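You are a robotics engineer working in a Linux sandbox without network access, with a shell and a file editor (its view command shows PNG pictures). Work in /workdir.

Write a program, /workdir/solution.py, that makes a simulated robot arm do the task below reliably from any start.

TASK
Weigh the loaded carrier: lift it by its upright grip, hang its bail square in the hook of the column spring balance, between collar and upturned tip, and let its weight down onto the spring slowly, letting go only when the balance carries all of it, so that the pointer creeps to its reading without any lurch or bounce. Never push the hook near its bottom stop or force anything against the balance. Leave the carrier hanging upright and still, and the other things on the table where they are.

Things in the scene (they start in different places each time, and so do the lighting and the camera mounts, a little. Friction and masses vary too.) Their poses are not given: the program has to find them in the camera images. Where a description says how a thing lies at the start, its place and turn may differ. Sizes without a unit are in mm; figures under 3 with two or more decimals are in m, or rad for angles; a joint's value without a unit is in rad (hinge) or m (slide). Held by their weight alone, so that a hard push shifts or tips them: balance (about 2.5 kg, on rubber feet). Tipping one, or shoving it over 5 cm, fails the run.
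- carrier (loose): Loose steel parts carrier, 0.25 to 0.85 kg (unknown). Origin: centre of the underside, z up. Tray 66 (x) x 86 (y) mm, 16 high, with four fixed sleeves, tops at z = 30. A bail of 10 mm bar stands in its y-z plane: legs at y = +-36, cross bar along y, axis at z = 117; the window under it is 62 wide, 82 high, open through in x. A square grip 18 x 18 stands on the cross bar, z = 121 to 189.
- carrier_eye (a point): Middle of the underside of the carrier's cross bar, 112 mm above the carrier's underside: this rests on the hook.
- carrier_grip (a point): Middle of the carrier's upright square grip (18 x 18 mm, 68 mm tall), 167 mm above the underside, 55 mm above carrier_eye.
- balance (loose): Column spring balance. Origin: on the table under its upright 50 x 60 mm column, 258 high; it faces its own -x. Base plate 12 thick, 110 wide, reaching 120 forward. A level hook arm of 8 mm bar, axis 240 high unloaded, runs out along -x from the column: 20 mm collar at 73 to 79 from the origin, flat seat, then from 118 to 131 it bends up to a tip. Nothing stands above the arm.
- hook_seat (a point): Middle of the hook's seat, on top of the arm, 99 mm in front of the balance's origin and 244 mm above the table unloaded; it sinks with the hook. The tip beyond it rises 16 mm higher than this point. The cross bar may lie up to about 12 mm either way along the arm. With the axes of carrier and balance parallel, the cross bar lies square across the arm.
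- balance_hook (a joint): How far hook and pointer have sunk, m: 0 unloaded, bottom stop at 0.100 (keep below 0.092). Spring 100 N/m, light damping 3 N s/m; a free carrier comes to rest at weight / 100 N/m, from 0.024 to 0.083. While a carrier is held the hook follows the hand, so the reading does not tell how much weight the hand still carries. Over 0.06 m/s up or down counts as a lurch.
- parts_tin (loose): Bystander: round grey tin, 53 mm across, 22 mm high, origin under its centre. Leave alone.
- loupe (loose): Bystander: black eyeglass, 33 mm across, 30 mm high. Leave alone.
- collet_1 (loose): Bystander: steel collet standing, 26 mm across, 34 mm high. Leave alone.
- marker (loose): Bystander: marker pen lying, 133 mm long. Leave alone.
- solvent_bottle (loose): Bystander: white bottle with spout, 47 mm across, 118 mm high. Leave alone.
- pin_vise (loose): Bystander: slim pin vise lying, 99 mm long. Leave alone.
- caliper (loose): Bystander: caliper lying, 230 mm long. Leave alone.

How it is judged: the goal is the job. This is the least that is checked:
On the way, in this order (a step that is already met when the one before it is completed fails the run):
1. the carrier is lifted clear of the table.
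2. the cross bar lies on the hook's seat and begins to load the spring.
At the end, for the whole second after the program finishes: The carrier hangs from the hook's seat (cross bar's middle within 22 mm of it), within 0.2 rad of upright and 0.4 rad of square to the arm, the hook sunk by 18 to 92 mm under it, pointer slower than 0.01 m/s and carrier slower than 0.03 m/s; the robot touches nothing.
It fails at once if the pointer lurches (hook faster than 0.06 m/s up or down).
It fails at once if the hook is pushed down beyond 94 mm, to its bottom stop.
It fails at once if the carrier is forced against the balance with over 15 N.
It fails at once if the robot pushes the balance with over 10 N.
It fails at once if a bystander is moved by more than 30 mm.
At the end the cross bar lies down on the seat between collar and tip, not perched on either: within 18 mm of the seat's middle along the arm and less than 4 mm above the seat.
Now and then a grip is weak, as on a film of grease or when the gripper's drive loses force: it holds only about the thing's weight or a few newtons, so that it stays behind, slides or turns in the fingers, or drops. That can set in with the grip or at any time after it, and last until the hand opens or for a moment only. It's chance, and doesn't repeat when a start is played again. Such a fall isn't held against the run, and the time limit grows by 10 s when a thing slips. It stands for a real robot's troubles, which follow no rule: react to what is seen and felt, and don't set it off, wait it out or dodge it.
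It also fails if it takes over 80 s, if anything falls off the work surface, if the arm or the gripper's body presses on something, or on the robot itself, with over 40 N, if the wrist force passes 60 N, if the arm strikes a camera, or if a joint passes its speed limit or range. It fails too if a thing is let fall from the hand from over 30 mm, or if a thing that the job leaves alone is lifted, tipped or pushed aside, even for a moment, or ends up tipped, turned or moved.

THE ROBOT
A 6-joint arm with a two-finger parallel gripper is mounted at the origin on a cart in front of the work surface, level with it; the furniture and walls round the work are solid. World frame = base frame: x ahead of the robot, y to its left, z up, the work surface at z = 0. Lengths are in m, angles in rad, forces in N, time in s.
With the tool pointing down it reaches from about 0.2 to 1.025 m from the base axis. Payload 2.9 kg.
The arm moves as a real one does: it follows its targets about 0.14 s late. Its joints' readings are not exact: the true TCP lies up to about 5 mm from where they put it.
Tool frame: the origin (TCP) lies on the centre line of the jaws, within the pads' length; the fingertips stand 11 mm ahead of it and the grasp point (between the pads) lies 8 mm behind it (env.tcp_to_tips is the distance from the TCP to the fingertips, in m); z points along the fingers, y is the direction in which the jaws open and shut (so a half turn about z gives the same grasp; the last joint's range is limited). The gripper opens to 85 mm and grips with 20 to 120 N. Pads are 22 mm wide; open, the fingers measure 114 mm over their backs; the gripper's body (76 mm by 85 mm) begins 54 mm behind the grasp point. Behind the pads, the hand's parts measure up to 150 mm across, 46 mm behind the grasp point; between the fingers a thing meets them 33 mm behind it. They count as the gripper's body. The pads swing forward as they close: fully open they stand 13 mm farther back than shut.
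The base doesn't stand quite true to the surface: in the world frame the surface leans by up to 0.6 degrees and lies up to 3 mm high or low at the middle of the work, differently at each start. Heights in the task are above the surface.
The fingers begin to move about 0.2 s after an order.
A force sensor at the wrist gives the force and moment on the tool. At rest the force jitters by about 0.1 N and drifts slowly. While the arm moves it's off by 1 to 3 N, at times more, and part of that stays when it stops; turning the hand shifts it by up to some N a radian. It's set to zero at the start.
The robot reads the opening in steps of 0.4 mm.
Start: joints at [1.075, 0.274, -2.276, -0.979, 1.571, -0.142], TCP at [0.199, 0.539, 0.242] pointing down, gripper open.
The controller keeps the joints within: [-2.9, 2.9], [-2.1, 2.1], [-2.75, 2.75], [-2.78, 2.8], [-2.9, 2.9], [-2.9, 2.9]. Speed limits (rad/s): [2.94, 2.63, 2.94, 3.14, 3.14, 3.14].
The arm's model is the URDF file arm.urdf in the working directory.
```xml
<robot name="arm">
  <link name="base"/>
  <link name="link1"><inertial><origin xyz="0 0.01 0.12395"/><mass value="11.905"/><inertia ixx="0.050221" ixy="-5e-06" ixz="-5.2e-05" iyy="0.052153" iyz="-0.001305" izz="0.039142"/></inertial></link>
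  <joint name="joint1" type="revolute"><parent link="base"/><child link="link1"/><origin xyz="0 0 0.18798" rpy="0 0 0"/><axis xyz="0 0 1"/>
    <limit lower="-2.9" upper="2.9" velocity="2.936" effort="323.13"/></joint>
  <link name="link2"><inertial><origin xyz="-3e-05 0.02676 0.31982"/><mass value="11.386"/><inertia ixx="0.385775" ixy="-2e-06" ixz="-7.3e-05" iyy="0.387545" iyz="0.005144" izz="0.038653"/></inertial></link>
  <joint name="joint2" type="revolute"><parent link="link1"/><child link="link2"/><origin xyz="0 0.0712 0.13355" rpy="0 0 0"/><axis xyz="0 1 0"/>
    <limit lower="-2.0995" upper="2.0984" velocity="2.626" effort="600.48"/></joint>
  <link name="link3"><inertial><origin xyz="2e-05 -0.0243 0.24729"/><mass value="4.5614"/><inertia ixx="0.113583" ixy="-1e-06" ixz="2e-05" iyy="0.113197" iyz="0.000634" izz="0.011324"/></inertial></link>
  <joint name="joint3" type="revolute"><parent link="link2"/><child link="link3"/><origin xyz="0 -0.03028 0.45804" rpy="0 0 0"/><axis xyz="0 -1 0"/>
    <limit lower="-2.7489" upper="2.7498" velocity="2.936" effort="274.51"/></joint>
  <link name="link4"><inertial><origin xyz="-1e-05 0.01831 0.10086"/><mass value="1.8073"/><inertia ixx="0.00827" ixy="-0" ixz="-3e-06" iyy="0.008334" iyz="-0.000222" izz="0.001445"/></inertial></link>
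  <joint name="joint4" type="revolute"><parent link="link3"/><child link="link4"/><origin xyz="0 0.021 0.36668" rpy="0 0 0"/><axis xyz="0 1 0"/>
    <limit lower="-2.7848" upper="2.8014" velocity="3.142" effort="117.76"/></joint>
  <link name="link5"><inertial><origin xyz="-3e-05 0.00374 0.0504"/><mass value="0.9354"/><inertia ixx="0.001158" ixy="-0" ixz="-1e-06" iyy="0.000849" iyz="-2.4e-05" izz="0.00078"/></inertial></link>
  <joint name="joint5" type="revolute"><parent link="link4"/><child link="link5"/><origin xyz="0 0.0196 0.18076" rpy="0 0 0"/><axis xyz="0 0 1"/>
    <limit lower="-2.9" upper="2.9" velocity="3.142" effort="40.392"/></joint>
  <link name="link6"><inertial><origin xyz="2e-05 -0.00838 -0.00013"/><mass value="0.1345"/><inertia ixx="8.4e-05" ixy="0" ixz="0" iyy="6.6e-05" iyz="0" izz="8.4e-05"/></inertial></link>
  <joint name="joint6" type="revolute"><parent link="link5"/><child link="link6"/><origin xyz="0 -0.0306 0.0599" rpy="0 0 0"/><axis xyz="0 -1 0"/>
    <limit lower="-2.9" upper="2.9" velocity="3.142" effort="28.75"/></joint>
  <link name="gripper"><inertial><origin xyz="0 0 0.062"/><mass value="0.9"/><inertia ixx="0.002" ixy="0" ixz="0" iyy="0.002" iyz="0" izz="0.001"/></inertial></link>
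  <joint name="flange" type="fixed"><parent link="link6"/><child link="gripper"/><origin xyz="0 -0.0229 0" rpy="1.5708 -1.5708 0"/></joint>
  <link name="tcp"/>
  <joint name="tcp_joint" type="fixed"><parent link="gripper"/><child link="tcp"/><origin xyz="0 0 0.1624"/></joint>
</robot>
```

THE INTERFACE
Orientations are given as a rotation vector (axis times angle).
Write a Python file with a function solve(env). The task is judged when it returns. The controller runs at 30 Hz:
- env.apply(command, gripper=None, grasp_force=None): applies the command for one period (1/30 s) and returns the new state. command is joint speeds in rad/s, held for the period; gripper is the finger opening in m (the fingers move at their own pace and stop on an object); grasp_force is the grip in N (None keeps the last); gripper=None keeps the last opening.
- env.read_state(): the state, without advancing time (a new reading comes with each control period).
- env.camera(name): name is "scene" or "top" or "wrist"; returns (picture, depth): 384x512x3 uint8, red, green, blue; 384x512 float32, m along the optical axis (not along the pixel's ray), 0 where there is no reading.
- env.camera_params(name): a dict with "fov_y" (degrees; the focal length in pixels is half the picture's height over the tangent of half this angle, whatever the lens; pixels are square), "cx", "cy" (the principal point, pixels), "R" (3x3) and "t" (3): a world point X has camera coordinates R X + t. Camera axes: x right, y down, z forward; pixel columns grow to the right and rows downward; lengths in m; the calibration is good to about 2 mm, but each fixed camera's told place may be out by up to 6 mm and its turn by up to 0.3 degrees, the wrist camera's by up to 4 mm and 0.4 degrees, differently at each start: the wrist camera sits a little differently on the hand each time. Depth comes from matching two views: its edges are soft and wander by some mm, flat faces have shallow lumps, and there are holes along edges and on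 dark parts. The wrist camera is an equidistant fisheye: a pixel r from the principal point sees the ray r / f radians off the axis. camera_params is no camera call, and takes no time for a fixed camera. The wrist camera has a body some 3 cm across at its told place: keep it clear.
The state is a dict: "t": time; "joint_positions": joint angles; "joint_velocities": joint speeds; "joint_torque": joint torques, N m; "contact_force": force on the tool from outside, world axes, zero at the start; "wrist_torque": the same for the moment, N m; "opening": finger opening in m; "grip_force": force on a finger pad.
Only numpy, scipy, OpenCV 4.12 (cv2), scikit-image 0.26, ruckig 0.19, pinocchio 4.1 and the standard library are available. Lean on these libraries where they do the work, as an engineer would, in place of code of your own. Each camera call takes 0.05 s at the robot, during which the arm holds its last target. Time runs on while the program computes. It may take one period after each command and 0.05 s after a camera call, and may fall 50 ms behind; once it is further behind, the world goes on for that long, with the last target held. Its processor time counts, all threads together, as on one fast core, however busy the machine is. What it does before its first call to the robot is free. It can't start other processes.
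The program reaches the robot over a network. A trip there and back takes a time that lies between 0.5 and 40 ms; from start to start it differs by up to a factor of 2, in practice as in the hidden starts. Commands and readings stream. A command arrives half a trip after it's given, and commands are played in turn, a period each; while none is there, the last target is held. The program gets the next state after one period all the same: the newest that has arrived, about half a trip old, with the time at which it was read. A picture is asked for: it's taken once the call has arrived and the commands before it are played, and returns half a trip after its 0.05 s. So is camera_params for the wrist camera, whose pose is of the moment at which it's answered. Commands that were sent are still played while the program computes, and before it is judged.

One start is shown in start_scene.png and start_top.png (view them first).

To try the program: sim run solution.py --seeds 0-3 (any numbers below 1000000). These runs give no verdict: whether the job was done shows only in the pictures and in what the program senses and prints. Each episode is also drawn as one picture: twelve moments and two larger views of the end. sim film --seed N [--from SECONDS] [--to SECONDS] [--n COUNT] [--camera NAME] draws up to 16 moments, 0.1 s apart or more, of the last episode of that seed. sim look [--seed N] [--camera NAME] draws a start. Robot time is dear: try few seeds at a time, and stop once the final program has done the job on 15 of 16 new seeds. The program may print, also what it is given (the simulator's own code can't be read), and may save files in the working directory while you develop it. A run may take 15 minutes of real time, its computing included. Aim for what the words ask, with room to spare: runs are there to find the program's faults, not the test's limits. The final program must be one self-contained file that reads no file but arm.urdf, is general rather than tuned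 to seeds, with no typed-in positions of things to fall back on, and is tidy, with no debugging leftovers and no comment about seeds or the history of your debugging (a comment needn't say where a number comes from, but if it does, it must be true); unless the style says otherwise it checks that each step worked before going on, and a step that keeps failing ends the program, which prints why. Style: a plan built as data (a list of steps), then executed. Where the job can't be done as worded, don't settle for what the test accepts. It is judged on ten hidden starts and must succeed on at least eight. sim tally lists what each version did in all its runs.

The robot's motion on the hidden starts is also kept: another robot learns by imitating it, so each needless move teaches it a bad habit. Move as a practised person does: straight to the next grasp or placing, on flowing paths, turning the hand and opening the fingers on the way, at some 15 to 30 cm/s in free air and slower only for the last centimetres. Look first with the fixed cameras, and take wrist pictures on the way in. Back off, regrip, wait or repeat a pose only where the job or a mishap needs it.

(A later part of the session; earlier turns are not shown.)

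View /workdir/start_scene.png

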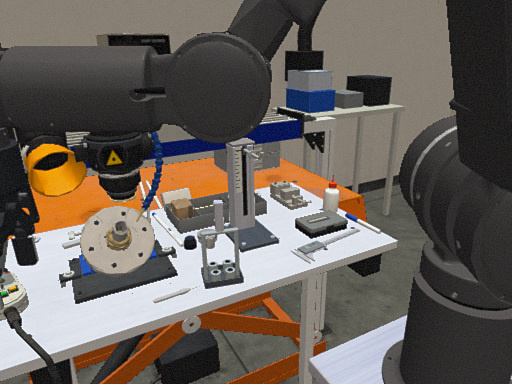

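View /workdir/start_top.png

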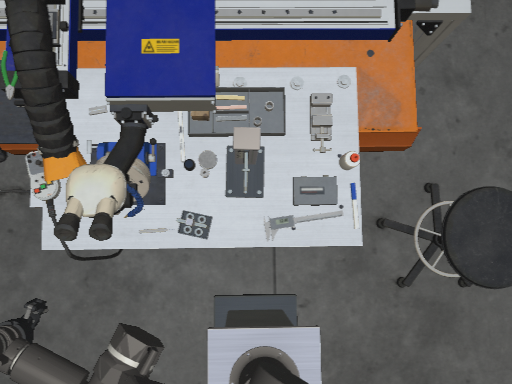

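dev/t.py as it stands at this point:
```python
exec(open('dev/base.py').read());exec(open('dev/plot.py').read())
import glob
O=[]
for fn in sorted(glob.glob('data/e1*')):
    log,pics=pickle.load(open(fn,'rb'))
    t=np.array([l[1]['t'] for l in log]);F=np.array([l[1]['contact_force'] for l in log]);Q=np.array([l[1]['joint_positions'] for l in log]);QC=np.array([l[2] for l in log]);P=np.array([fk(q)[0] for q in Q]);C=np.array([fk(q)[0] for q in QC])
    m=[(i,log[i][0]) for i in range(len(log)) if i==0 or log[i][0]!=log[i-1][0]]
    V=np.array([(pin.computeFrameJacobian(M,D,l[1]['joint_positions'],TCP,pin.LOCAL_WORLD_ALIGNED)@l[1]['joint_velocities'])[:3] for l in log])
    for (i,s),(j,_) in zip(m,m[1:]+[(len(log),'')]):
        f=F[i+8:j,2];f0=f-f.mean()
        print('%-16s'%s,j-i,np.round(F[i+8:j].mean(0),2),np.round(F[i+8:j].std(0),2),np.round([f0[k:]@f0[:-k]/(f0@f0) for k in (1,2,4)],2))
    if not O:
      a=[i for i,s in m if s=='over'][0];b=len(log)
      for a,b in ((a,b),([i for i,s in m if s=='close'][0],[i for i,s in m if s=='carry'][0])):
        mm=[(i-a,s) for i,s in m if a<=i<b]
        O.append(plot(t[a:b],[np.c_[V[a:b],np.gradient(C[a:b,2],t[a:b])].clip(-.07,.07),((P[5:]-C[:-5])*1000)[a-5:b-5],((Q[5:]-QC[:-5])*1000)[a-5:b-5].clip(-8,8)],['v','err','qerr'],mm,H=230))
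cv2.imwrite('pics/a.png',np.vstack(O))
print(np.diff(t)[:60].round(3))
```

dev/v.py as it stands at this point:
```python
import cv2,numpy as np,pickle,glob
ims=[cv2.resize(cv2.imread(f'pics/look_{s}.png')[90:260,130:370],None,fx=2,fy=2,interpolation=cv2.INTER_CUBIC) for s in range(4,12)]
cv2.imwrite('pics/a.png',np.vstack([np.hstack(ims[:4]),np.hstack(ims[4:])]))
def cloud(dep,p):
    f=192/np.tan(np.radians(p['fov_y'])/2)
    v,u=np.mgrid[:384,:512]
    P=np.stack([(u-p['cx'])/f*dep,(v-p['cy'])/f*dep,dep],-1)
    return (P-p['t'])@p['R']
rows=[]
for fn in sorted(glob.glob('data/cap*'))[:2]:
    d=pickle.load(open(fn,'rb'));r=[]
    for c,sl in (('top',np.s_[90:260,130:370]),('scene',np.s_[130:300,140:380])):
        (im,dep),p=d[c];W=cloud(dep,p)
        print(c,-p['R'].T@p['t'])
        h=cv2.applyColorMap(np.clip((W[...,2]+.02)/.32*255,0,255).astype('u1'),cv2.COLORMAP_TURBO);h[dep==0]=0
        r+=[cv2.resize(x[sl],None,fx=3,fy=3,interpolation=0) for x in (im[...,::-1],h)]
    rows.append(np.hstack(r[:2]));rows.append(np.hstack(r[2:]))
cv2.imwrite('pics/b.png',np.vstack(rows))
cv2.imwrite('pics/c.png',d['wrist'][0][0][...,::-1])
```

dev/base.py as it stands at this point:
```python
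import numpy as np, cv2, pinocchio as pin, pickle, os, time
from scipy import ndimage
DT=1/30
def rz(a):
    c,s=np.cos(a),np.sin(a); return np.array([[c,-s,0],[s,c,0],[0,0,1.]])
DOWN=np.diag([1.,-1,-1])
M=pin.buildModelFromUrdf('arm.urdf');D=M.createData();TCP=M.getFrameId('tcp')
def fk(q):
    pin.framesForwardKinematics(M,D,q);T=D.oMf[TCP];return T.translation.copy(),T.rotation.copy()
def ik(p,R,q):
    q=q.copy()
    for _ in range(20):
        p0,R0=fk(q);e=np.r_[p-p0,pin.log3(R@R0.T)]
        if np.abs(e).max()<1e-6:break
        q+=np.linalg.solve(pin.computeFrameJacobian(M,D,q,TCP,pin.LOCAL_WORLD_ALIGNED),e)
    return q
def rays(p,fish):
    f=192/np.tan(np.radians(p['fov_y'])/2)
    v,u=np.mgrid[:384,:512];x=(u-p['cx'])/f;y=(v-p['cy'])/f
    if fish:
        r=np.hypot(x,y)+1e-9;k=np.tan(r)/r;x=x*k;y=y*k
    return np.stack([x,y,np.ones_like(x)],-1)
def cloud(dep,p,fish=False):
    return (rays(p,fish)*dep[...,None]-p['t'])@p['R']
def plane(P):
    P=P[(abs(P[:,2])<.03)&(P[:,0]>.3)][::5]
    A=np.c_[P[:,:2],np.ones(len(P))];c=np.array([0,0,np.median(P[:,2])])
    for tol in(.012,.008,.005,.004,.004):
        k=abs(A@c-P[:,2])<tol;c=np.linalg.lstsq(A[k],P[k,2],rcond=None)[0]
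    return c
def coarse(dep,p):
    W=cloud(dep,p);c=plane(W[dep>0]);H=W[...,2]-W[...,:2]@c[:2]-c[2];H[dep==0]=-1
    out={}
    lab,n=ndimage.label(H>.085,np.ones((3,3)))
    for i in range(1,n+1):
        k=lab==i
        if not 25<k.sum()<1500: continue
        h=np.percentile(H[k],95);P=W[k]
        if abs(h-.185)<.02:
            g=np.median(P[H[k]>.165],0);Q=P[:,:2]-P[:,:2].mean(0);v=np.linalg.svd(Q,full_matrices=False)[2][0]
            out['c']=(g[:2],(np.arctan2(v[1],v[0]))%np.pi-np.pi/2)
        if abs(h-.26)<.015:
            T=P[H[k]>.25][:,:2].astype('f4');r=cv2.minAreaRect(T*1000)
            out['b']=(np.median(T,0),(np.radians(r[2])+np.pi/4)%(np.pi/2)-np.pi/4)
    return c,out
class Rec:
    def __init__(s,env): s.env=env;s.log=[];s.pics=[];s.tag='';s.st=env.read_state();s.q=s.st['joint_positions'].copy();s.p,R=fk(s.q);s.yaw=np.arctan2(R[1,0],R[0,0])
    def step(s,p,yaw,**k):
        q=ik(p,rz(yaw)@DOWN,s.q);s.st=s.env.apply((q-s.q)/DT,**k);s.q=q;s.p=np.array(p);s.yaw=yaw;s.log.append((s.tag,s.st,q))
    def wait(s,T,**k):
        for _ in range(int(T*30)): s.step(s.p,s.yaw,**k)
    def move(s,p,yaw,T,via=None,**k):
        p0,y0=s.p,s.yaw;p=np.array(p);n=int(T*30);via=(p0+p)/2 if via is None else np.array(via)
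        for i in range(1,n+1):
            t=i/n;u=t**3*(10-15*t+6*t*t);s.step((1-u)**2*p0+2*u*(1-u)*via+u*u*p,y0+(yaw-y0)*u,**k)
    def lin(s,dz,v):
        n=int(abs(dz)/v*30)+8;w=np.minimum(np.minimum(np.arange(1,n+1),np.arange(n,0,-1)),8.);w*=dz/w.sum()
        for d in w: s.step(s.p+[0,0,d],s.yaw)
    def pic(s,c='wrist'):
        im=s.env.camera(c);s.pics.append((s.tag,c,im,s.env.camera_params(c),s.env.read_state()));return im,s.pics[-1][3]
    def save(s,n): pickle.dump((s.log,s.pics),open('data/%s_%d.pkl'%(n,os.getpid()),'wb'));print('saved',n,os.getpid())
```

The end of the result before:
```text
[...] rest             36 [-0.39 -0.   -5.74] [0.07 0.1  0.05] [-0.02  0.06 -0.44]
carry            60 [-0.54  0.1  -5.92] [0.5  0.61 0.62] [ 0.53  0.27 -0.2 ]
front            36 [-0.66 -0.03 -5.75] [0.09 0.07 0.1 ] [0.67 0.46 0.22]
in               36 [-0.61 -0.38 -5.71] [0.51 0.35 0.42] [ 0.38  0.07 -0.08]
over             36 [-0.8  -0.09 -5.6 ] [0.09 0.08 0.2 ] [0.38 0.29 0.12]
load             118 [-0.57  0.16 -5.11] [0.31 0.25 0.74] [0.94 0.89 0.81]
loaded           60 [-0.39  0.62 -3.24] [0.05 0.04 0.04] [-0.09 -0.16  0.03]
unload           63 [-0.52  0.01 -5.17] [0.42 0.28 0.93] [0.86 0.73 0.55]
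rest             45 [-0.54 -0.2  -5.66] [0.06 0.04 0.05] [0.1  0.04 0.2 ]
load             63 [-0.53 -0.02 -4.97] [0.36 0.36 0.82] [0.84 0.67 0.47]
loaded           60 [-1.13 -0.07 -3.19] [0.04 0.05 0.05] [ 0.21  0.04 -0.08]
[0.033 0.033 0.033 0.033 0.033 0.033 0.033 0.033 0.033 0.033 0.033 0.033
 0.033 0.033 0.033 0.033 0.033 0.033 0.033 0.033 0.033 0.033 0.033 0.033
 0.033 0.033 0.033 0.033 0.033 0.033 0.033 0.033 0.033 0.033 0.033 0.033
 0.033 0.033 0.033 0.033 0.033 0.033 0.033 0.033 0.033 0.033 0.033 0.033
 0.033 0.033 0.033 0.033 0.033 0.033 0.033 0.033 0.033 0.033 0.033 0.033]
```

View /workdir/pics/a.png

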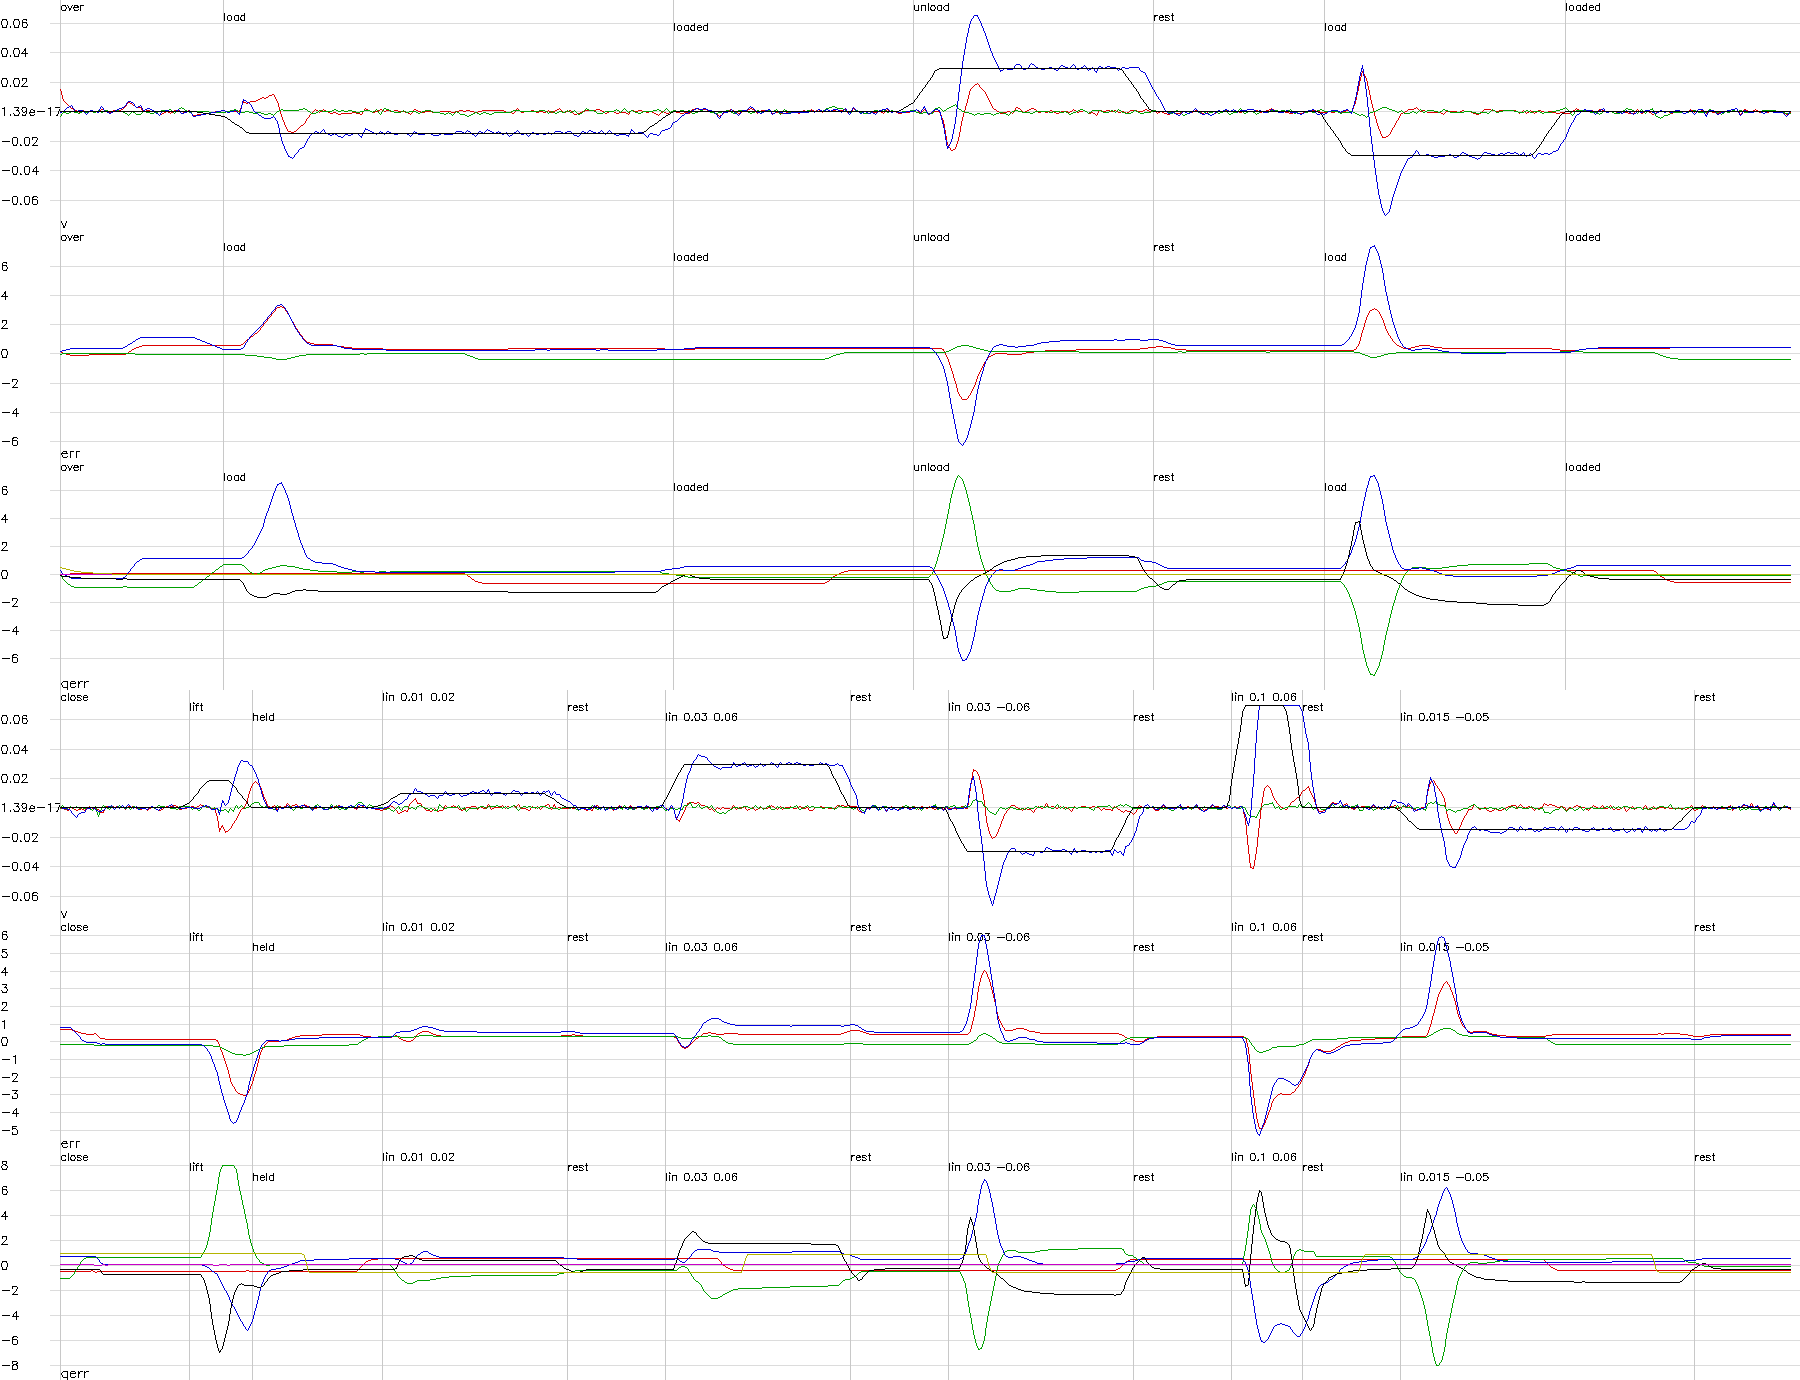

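```bash
cd /workdir; cat > dev/t.py <<'E'
exec(open('dev/base.py').read())
import glob
np.set_printoptions(precision=1,suppress=True,linewidth=200)
O=[]
for fn in sorted(glob.glob('data/e1*')):
    log,pics=pickle.load(open(fn,'rb'));w=[p for p in pics if p[1]=='wrist']
    O.append(np.hstack([cv2.resize(w[i][2][0][:340,170:360,::-1],None,fx=2.5,fy=2.5,interpolation=cv2.INTER_CUBIC) for i in(2,6,7,8)]))
    p=w[8];W=cloud(p[2][1],p[3],True);tp,R=fk(p[4]['joint_positions']);L=(W-tp)@R*[1,-1,-1]*1000
    k=(p[2][1]>0)&(L[...,0]>55)&(L[...,0]<150)&(abs(L[...,1])<50)&(L[...,2]>-20);z=np.median(L[k][:,2]);k&=abs(L[...,2]-z)<2
    print('cap',z+tp[2]*1000,cv2.minAreaRect(L[k][:,:2].astype('f4')))
    p=w[7];W=cloud(p[2][1],p[3],True);tp,R=fk(p[4]['joint_positions']);L=((W-tp)@R*[1,-1,-1]*1000)[p[2][1]>0];L=L[(abs(L[:,1])<60)&(abs(L[:,0]-40)<110)]
    A=np.zeros((850,1900,3),'u1')
    for a,b,o in((0,2,250),(1,2,1100)):
        u=(L[:,a]*3+o).astype(int);v=(100-L[:,b]*3).astype(int);k=(v>=0)&(v<850);A[v[k],u[k]]=255
    if len(O)==1: cv2.imwrite('pics/b.png',A)
cv2.imwrite('pics/a.png',np.vstack(O))
E
python3 dev/t.py
cat > dev/e2.py <<'E'
exec(open('dev/base.py').read())
def solve(env):
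    r=Rec(env);(im,dep),p=r.pic('top');r.pic('scene');r.pic();c,o=coarse(dep,p);print(o)
    g,cy=o['c'];b,by=o['b']
    if cy>.7: cy-=np.pi
    r.tag='go';r.move([*g,.225],cy,3.2,via=[.2,.16,.3],gripper=.05)
    r.tag='h2';r.wait(.4);r.pic()
    P=cloud(r.pics[-1][2][1],r.pics[-1][3],True);k=(np.hypot(*(P[...,:2]-g).T).T<.025)&(abs(P[...,2]-.186)<.008);g=np.median(P[k],0)[:2];print(g)
    r.tag='down';r.move([*g,.163],cy,1.5);r.tag='pre';r.wait(.3);r.pic()
    r.tag='close';r.wait(1.,gripper=0,grasp_force=60);r.pic()
    ax=rz(by)[:2,0]
    r.tag='carry';r.move([*(b-ax*.175),.33],by,2,via=[*g,.33]);r.tag='front';r.wait(.4);r.pic()
    r.tag='in';r.move([*(b-ax*.099),.325],by,1.2);r.tag='over';r.wait(.4);r.pic()
    r.tag='load'
    for i in range(400):
        r.step(r.p-[0,0,.02/30],r.yaw)
        if i>30 and np.mean([l[1]['contact_force'][2] for l in r.log[-8:]])>-1.5:break
    r.tag='loaded';r.wait(1);r.pic()
    r.tag='f20';r.wait(1,grasp_force=20)
    r.tag='ramp'
    for w in np.r_[np.linspace(0,.014,60),np.linspace(.014,.020,450)]:
        r.step(r.p,r.yaw,gripper=w);r.log[-1][1]['w']=w
    r.tag='open';r.wait(.7,gripper=.04)
    for i in range(20): r.pic()
    r.save('e2')
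E
sim run dev/e2.py --seeds 2
```

View /workdir/pics/a.png

View /workdir/pics/b.png

```text
cap 259.52759160824223 ((96.34811401367188, -3.552276611328125), (54.62120819091797, 63.958580017089844), 3.069471597671509)
cap 255.06118052913067 ((99.18899536132812, -3.9513587951660156), (64.37905883789062, 54.87611770629883), 85.14017486572266)
seed 2: stopped at 2.48 s: the arm or the gripper's body pressed on something with over 40 N (2.48 s)
  peaks (forces smoothed over 0.04 s; joint_speed as a share of its limit): {'wrist_N': 126.51, 'joint_speed': 0.66}
  printed:
    {'b': (array([ 0.6255652 , -0.00772031], dtype=float32), np.float64(-0.19972802700823689)), 'c': (array([0.0546938 , 0.05429786]), np.float64(0.8841604389979953))}
seed 2 drawn, picture: /workdir/pics/film_9_2.png
1 run
```

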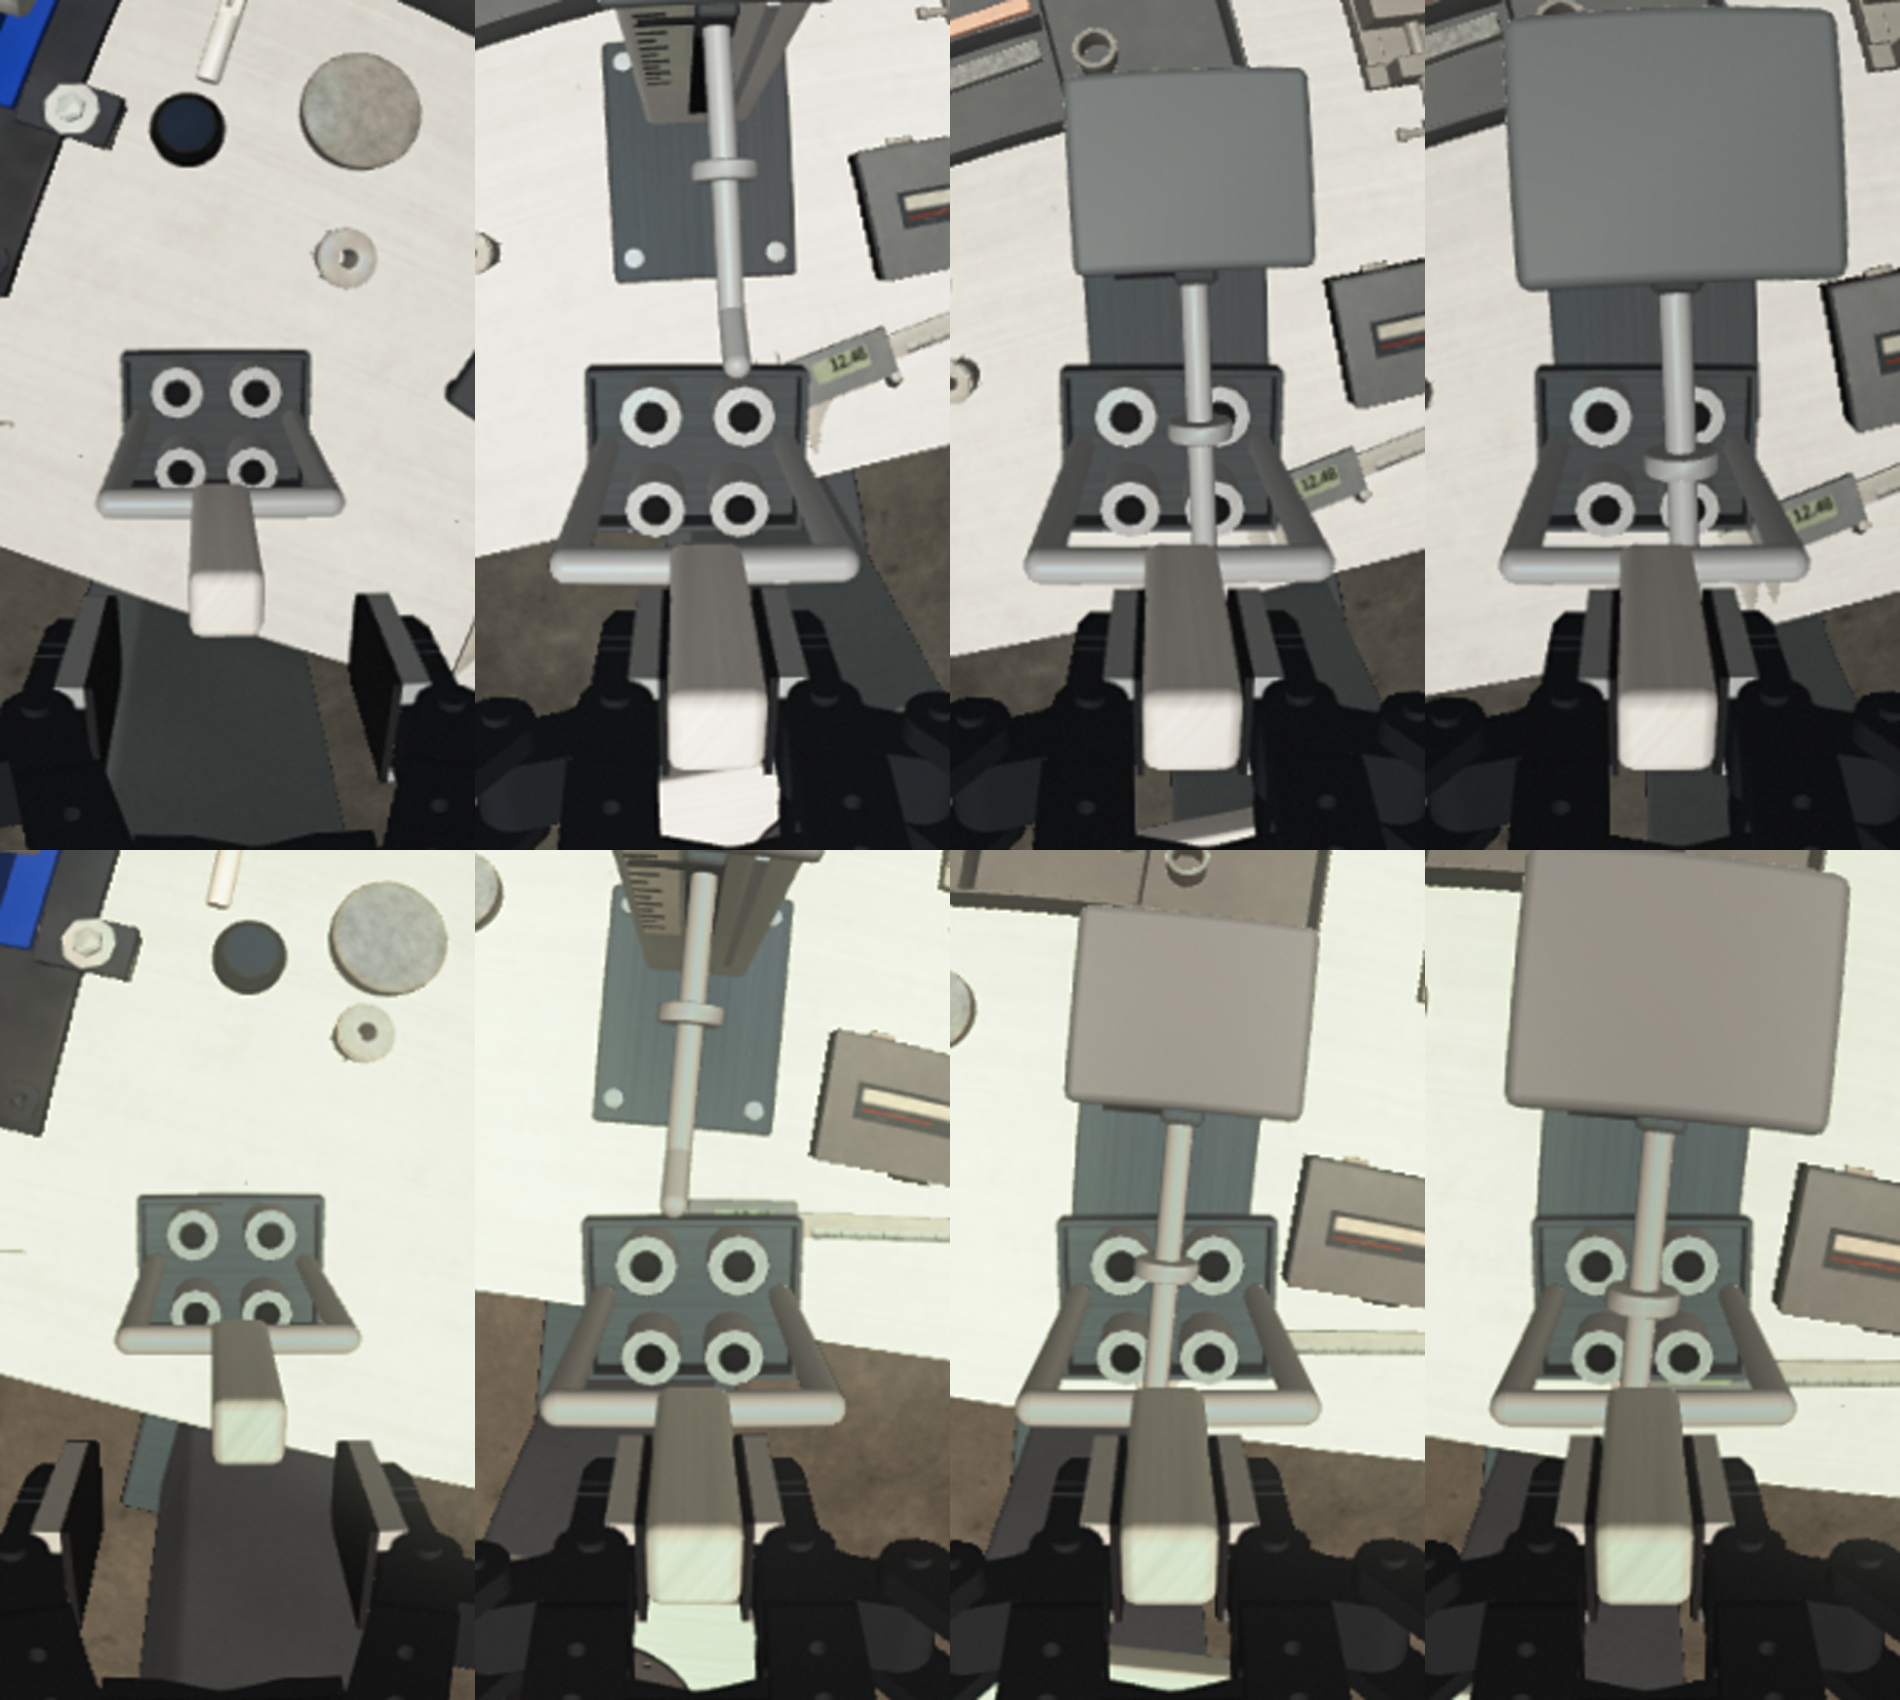

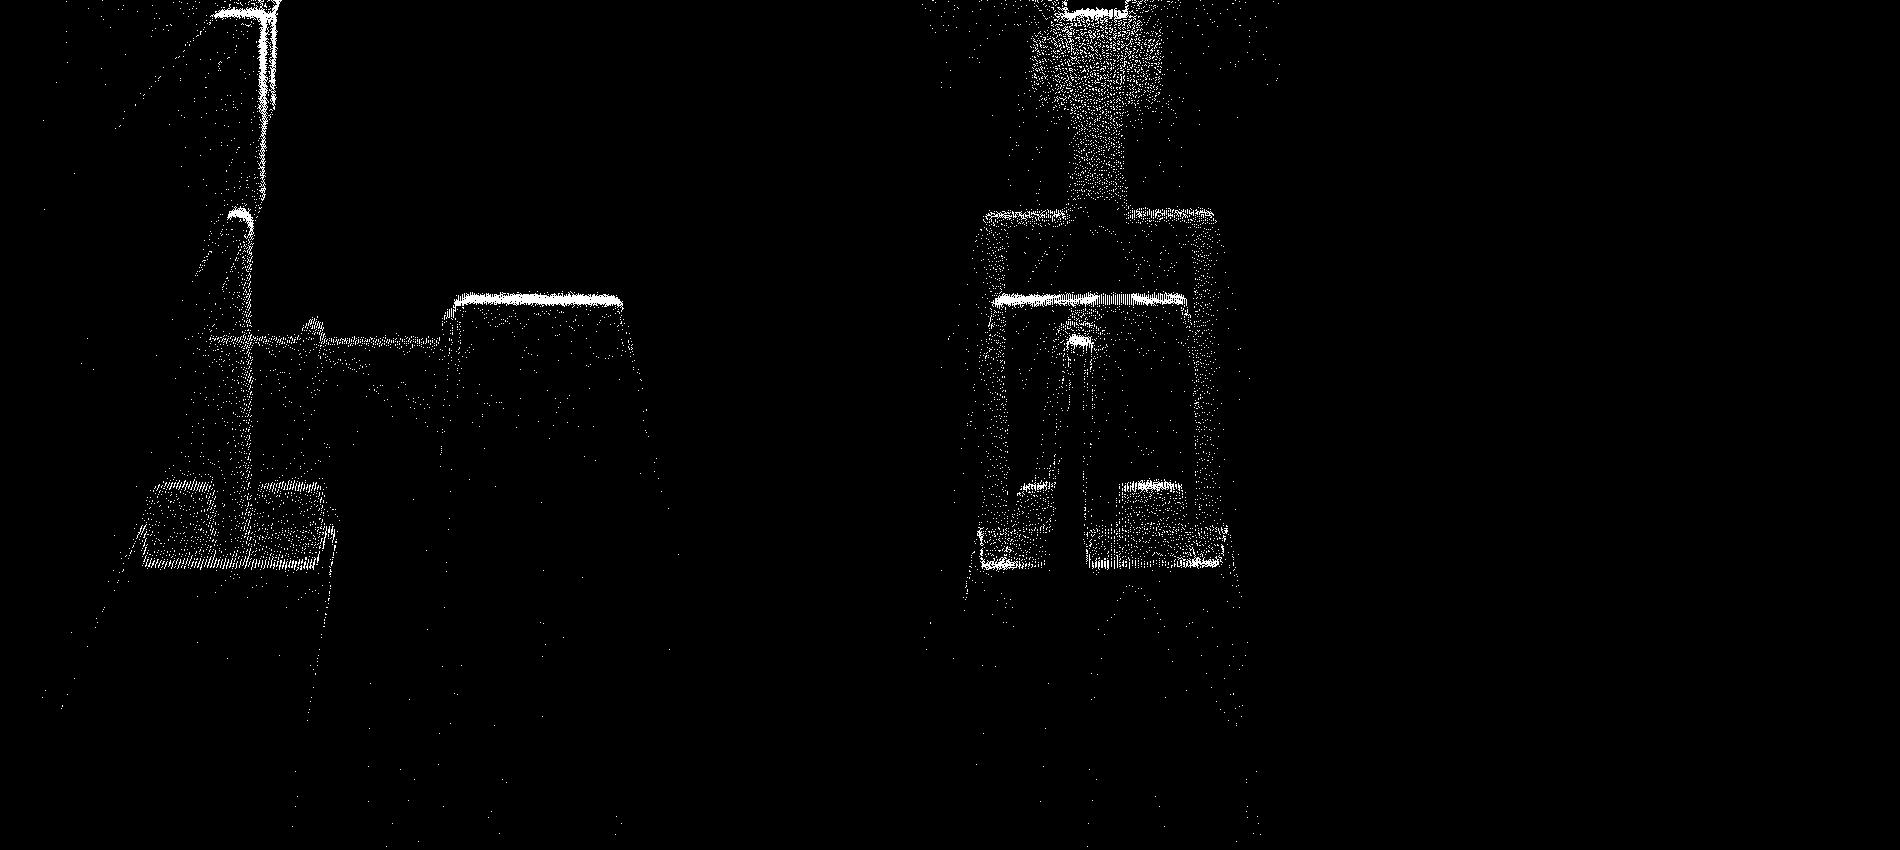

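```bash
cd /workdir; sed -i 's/H\[dep==0\]=-1/H[(dep==0)|(W[...,0]<.35)]=-1/' dev/base.py; sim run dev/e2.py --seeds 2
cat > dev/t.py <<'E'
exec(open('dev/base.py').read());exec(open('dev/plot.py').read())
import glob
fn=sorted(glob.glob('data/e2*'))[-1]
log,pics=pickle.load(open(fn,'rb'))
a=[i for i,l in enumerate(log) if l[0]=='load'][0];log=log[a:]
m=[(i,log[i][0]) for i in range(len(log)) if i==0 or log[i][0]!=log[i-1][0]]
g=lambda k:np.array([l[1].get(k,0) for l in log])
cv2.imwrite('pics/a.png',plot(g('t'),[g('contact_force'),g('grip_force'),np.c_[g('opening'),g('w')].clip(.014,.021)*1000],['F','grip','open'],m,H=350))
for l in log[::6]:
    s=l[1]
    if s.get('w',0)>.008:print('%.2f %.2f %.1f %.2f'%(s['t'],s['w']*1000,s['opening']*1000,s['grip_force']),s['contact_force'].round(2))
w=pics[-20:];print([p[4]['t'] for p in w])
cv2.imwrite('pics/b.png',np.vstack([np.hstack([p[2][0][100:340,180:350,::-1] for p in w[i:i+10]]) for i in (0,10)]))
E
python3 dev/t.py
```

View /workdir/pics/a.png

View /workdir/pics/b.png

```text
seed 2: ran (37.49 s, 0.05 s of it while the program computed)
  peaks (forces smoothed over 0.04 s; joint_speed as a share of its limit): {'wrist_N': 30.17, 'joint_speed': 0.26}
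  printed:
    {'b': (array([ 0.6255652 , -0.00772031], dtype=float32), np.float64(-0.19972802700823689)), 'c': (array([0.47616783, 0.18341942]), np.float64(-0.5098404643071066))}
    [0.47236056 0.1833689 ]
    saved e2 1381
seed 2 drawn, picture: /workdir/pics/film_10_2.png
1 run
18.12 9.02 17.0 59.49 [-0.04  0.72 -1.06]
18.32 10.44 17.0 59.49 [ 0.01  0.75 -1.11]
18.52 11.86 17.0 59.49 [-0.12  0.8  -1.05]
18.72 13.29 17.0 59.49 [-0.07  0.77 -1.07]
18.92 14.03 17.0 59.49 [-0.14  0.76 -0.99]
19.12 14.11 17.0 59.49 [-0.11  0.76 -0.98]
19.32 14.19 17.0 59.49 [-0.04  0.79 -0.96]
19.52 14.27 17.0 59.49 [-0.04  0.8  -1.02]
19.72 14.35 17.0 59.49 [-0.01  0.73 -0.99]
19.92 14.43 17.0 59.49 [-0.13  0.78 -0.99]
20.12 14.51 17.0 59.49 [-0.07  0.8  -0.96]
20.32 14.59 17.0 59.49 [-0.12  0.84 -0.98]
20.52 14.67 17.0 59.49 [-0.14  0.71 -1.01]
20.72 14.75 17.0 59.49 [-0.1   0.79 -1.05]
20.92 14.83 17.0 59.49 [-0.08  0.75 -1.08]
21.12 14.91 17.0 59.49 [-0.16  0.75 -1.  ]
21.32 14.99 17.0 59.49 [-0.11  0.74 -0.98]
21.52 15.07 17.0 59.49 [-0.15  0.73 -1.06]
21.72 15.15 17.0 59.49 [-0.11  0.7  -0.92]
21.92 15.23 17.0 59.49 [-0.05  0.73 -1.  ]
22.12 15.31 17.0 59.49 [-0.07  0.73 -1.01]
22.32 15.39 17.0 59.49 [-0.08  0.78 -1.03]
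22.52 15.47 17.0 59.49 [-0.01  0.72 -1.01]
22.72 15.55 17.0 59.49 [-0.01  0.8  -1.11]
22.92 15.63 17.0 59.49 [-0.14  0.8  -0.96]
23.12 15.71 17.0 59.49 [-0.14  0.71 -1.02]
23.32 15.79 17.0 59.49 [-0.11  0.74 -0.93]
23.52 15.87 17.0 59.49 [-0.14  0.72 -0.96]
23.72 15.95 17.0 59.49 [-0.18  0.69 -0.93]
23.92 16.03 17.0 59.49 [-0.19  0.67 -0.92]
24.12 16.11 17.0 59.49 [-0.12  0.7  -0.93]
24.32 16.19 17.0 59.49 [-0.15  0.68 -0.98]
24.52 16.27 17.0 59.49 [-0.18  0.73 -0.93]
24.72 16.35 17.0 59.49 [-0.13  0.7  -0.92]
24.92 16.43 17.0 59.49 [-0.12  0.67 -1.  ]
25.12 16.51 17.0 59.49 [-0.14  0.69 -0.95]
25.32 16.59 17.0 59.49 [-0.21  0.67 -1.01]
25.52 16.67 17.0 59.49 [-0.16  0.67 -1.03]
25.72 16.75 17.0 59.49 [-0.14  0.67 -0.93]
25.92 16.83 17.0 59.49 [-0.1   0.64 -0.93]
26.12 16.91 17.0 59.49 [-0.13  0.62 -0.94]
26.32 16.99 17.0 59.49 [-0.08  0.63 -0.97]
26.52 17.07 17.4 57.65 [-0.14  0.6  -1.04]
26.72 17.15 17.4 53.21 [-0.19  0.51 -0.97]
26.92 17.23 17.4 48.77 [-0.23  0.54 -0.96]
27.12 17.31 17.4 44.37 [-0.24  0.53 -0.98]
27.32 17.39 17.4 40.01 [-0.17  0.53 -0.96]
27.52 17.47 17.4 35.74 [-0.18  0.54 -1.03]
27.72 17.55 17.8 31.58 [-0.23  0.58 -0.92]
27.92 17.63 17.8 27.56 [-0.25  0.53 -0.96]
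28.12 17.71 17.8 23.73 [-0.19  0.5  -1.02]
28.32 17.80 17.8 20.09 [-0.17  0.54 -0.97]
28.52 17.88 17.8 16.68 [-0.06  0.45 -1.01]
28.72 17.96 17.8 13.53 [-0.01  0.42 -1.03]
28.92 18.04 18.1 10.62 [-0.05  0.42 -0.97]
29.12 18.12 18.1 8.00 [ 0.05  0.44 -1.02]
29.32 18.20 18.1 5.67 [ 0.02  0.35 -0.99]
29.52 18.28 18.1 3.67 [-0.05  0.35 -1.01]
29.72 18.36 18.1 1.89 [-0.13  0.38 -0.98]
29.92 18.44 18.5 0.22 [-0.08 -0.05 -0.4 ]
30.12 18.52 18.5 0.21 [-0.12 -0.02 -0.13]
30.32 18.60 18.5 0.21 [-0.13  0.02 -0.14]
30.52 18.68 18.5 0.21 [-0.17 -0.02 -0.08]
30.72 18.76 18.8 0.20 [-0.22 -0.1  -0.12]
30.92 18.84 18.8 0.20 [-0.12 -0.06 -0.17]
31.12 18.92 18.8 0.20 [-0.1  -0.07 -0.11]
31.32 19.00 18.8 0.20 [-0.12 -0.13 -0.15]
31.52 19.08 19.2 0.19 [-0.07 -0.11 -0.16]
31.72 19.16 19.2 0.19 [-0.13 -0.05 -0.19]
31.92 19.24 19.2 0.19 [-0.12 -0.03 -0.21]
32.12 19.32 19.2 0.19 [-0.2   0.01 -0.23]
32.32 19.40 19.2 0.19 [-0.14  0.03 -0.22]
32.52 19.48 19.5 0.19 [-0.11 -0.02 -0.2 ]
32.72 19.56 19.5 0.18 [-0.16 -0.01 -0.18]
32.92 19.64 19.5 0.18 [-0.29 -0.02 -0.11]
33.12 19.72 19.5 0.18 [-0.21 -0.01 -0.18]
33.32 19.80 19.9 0.18 [-0.21  0.04 -0.21]
33.52 19.88 19.9 0.18 [-0.13 -0.03 -0.12]
33.72 19.96 19.9 0.18 [-0.23  0.02 -0.12]
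[34.6, 34.6833, 34.7583, 34.8417, 34.925, 35.0, 35.0833, 35.1667, 35.2417, 35.325, 35.4083, 35.4833, 35.5667, 35.65, 35.725, 35.8083, 35.8917, 35.9667, 36.05, 36.1333]
```

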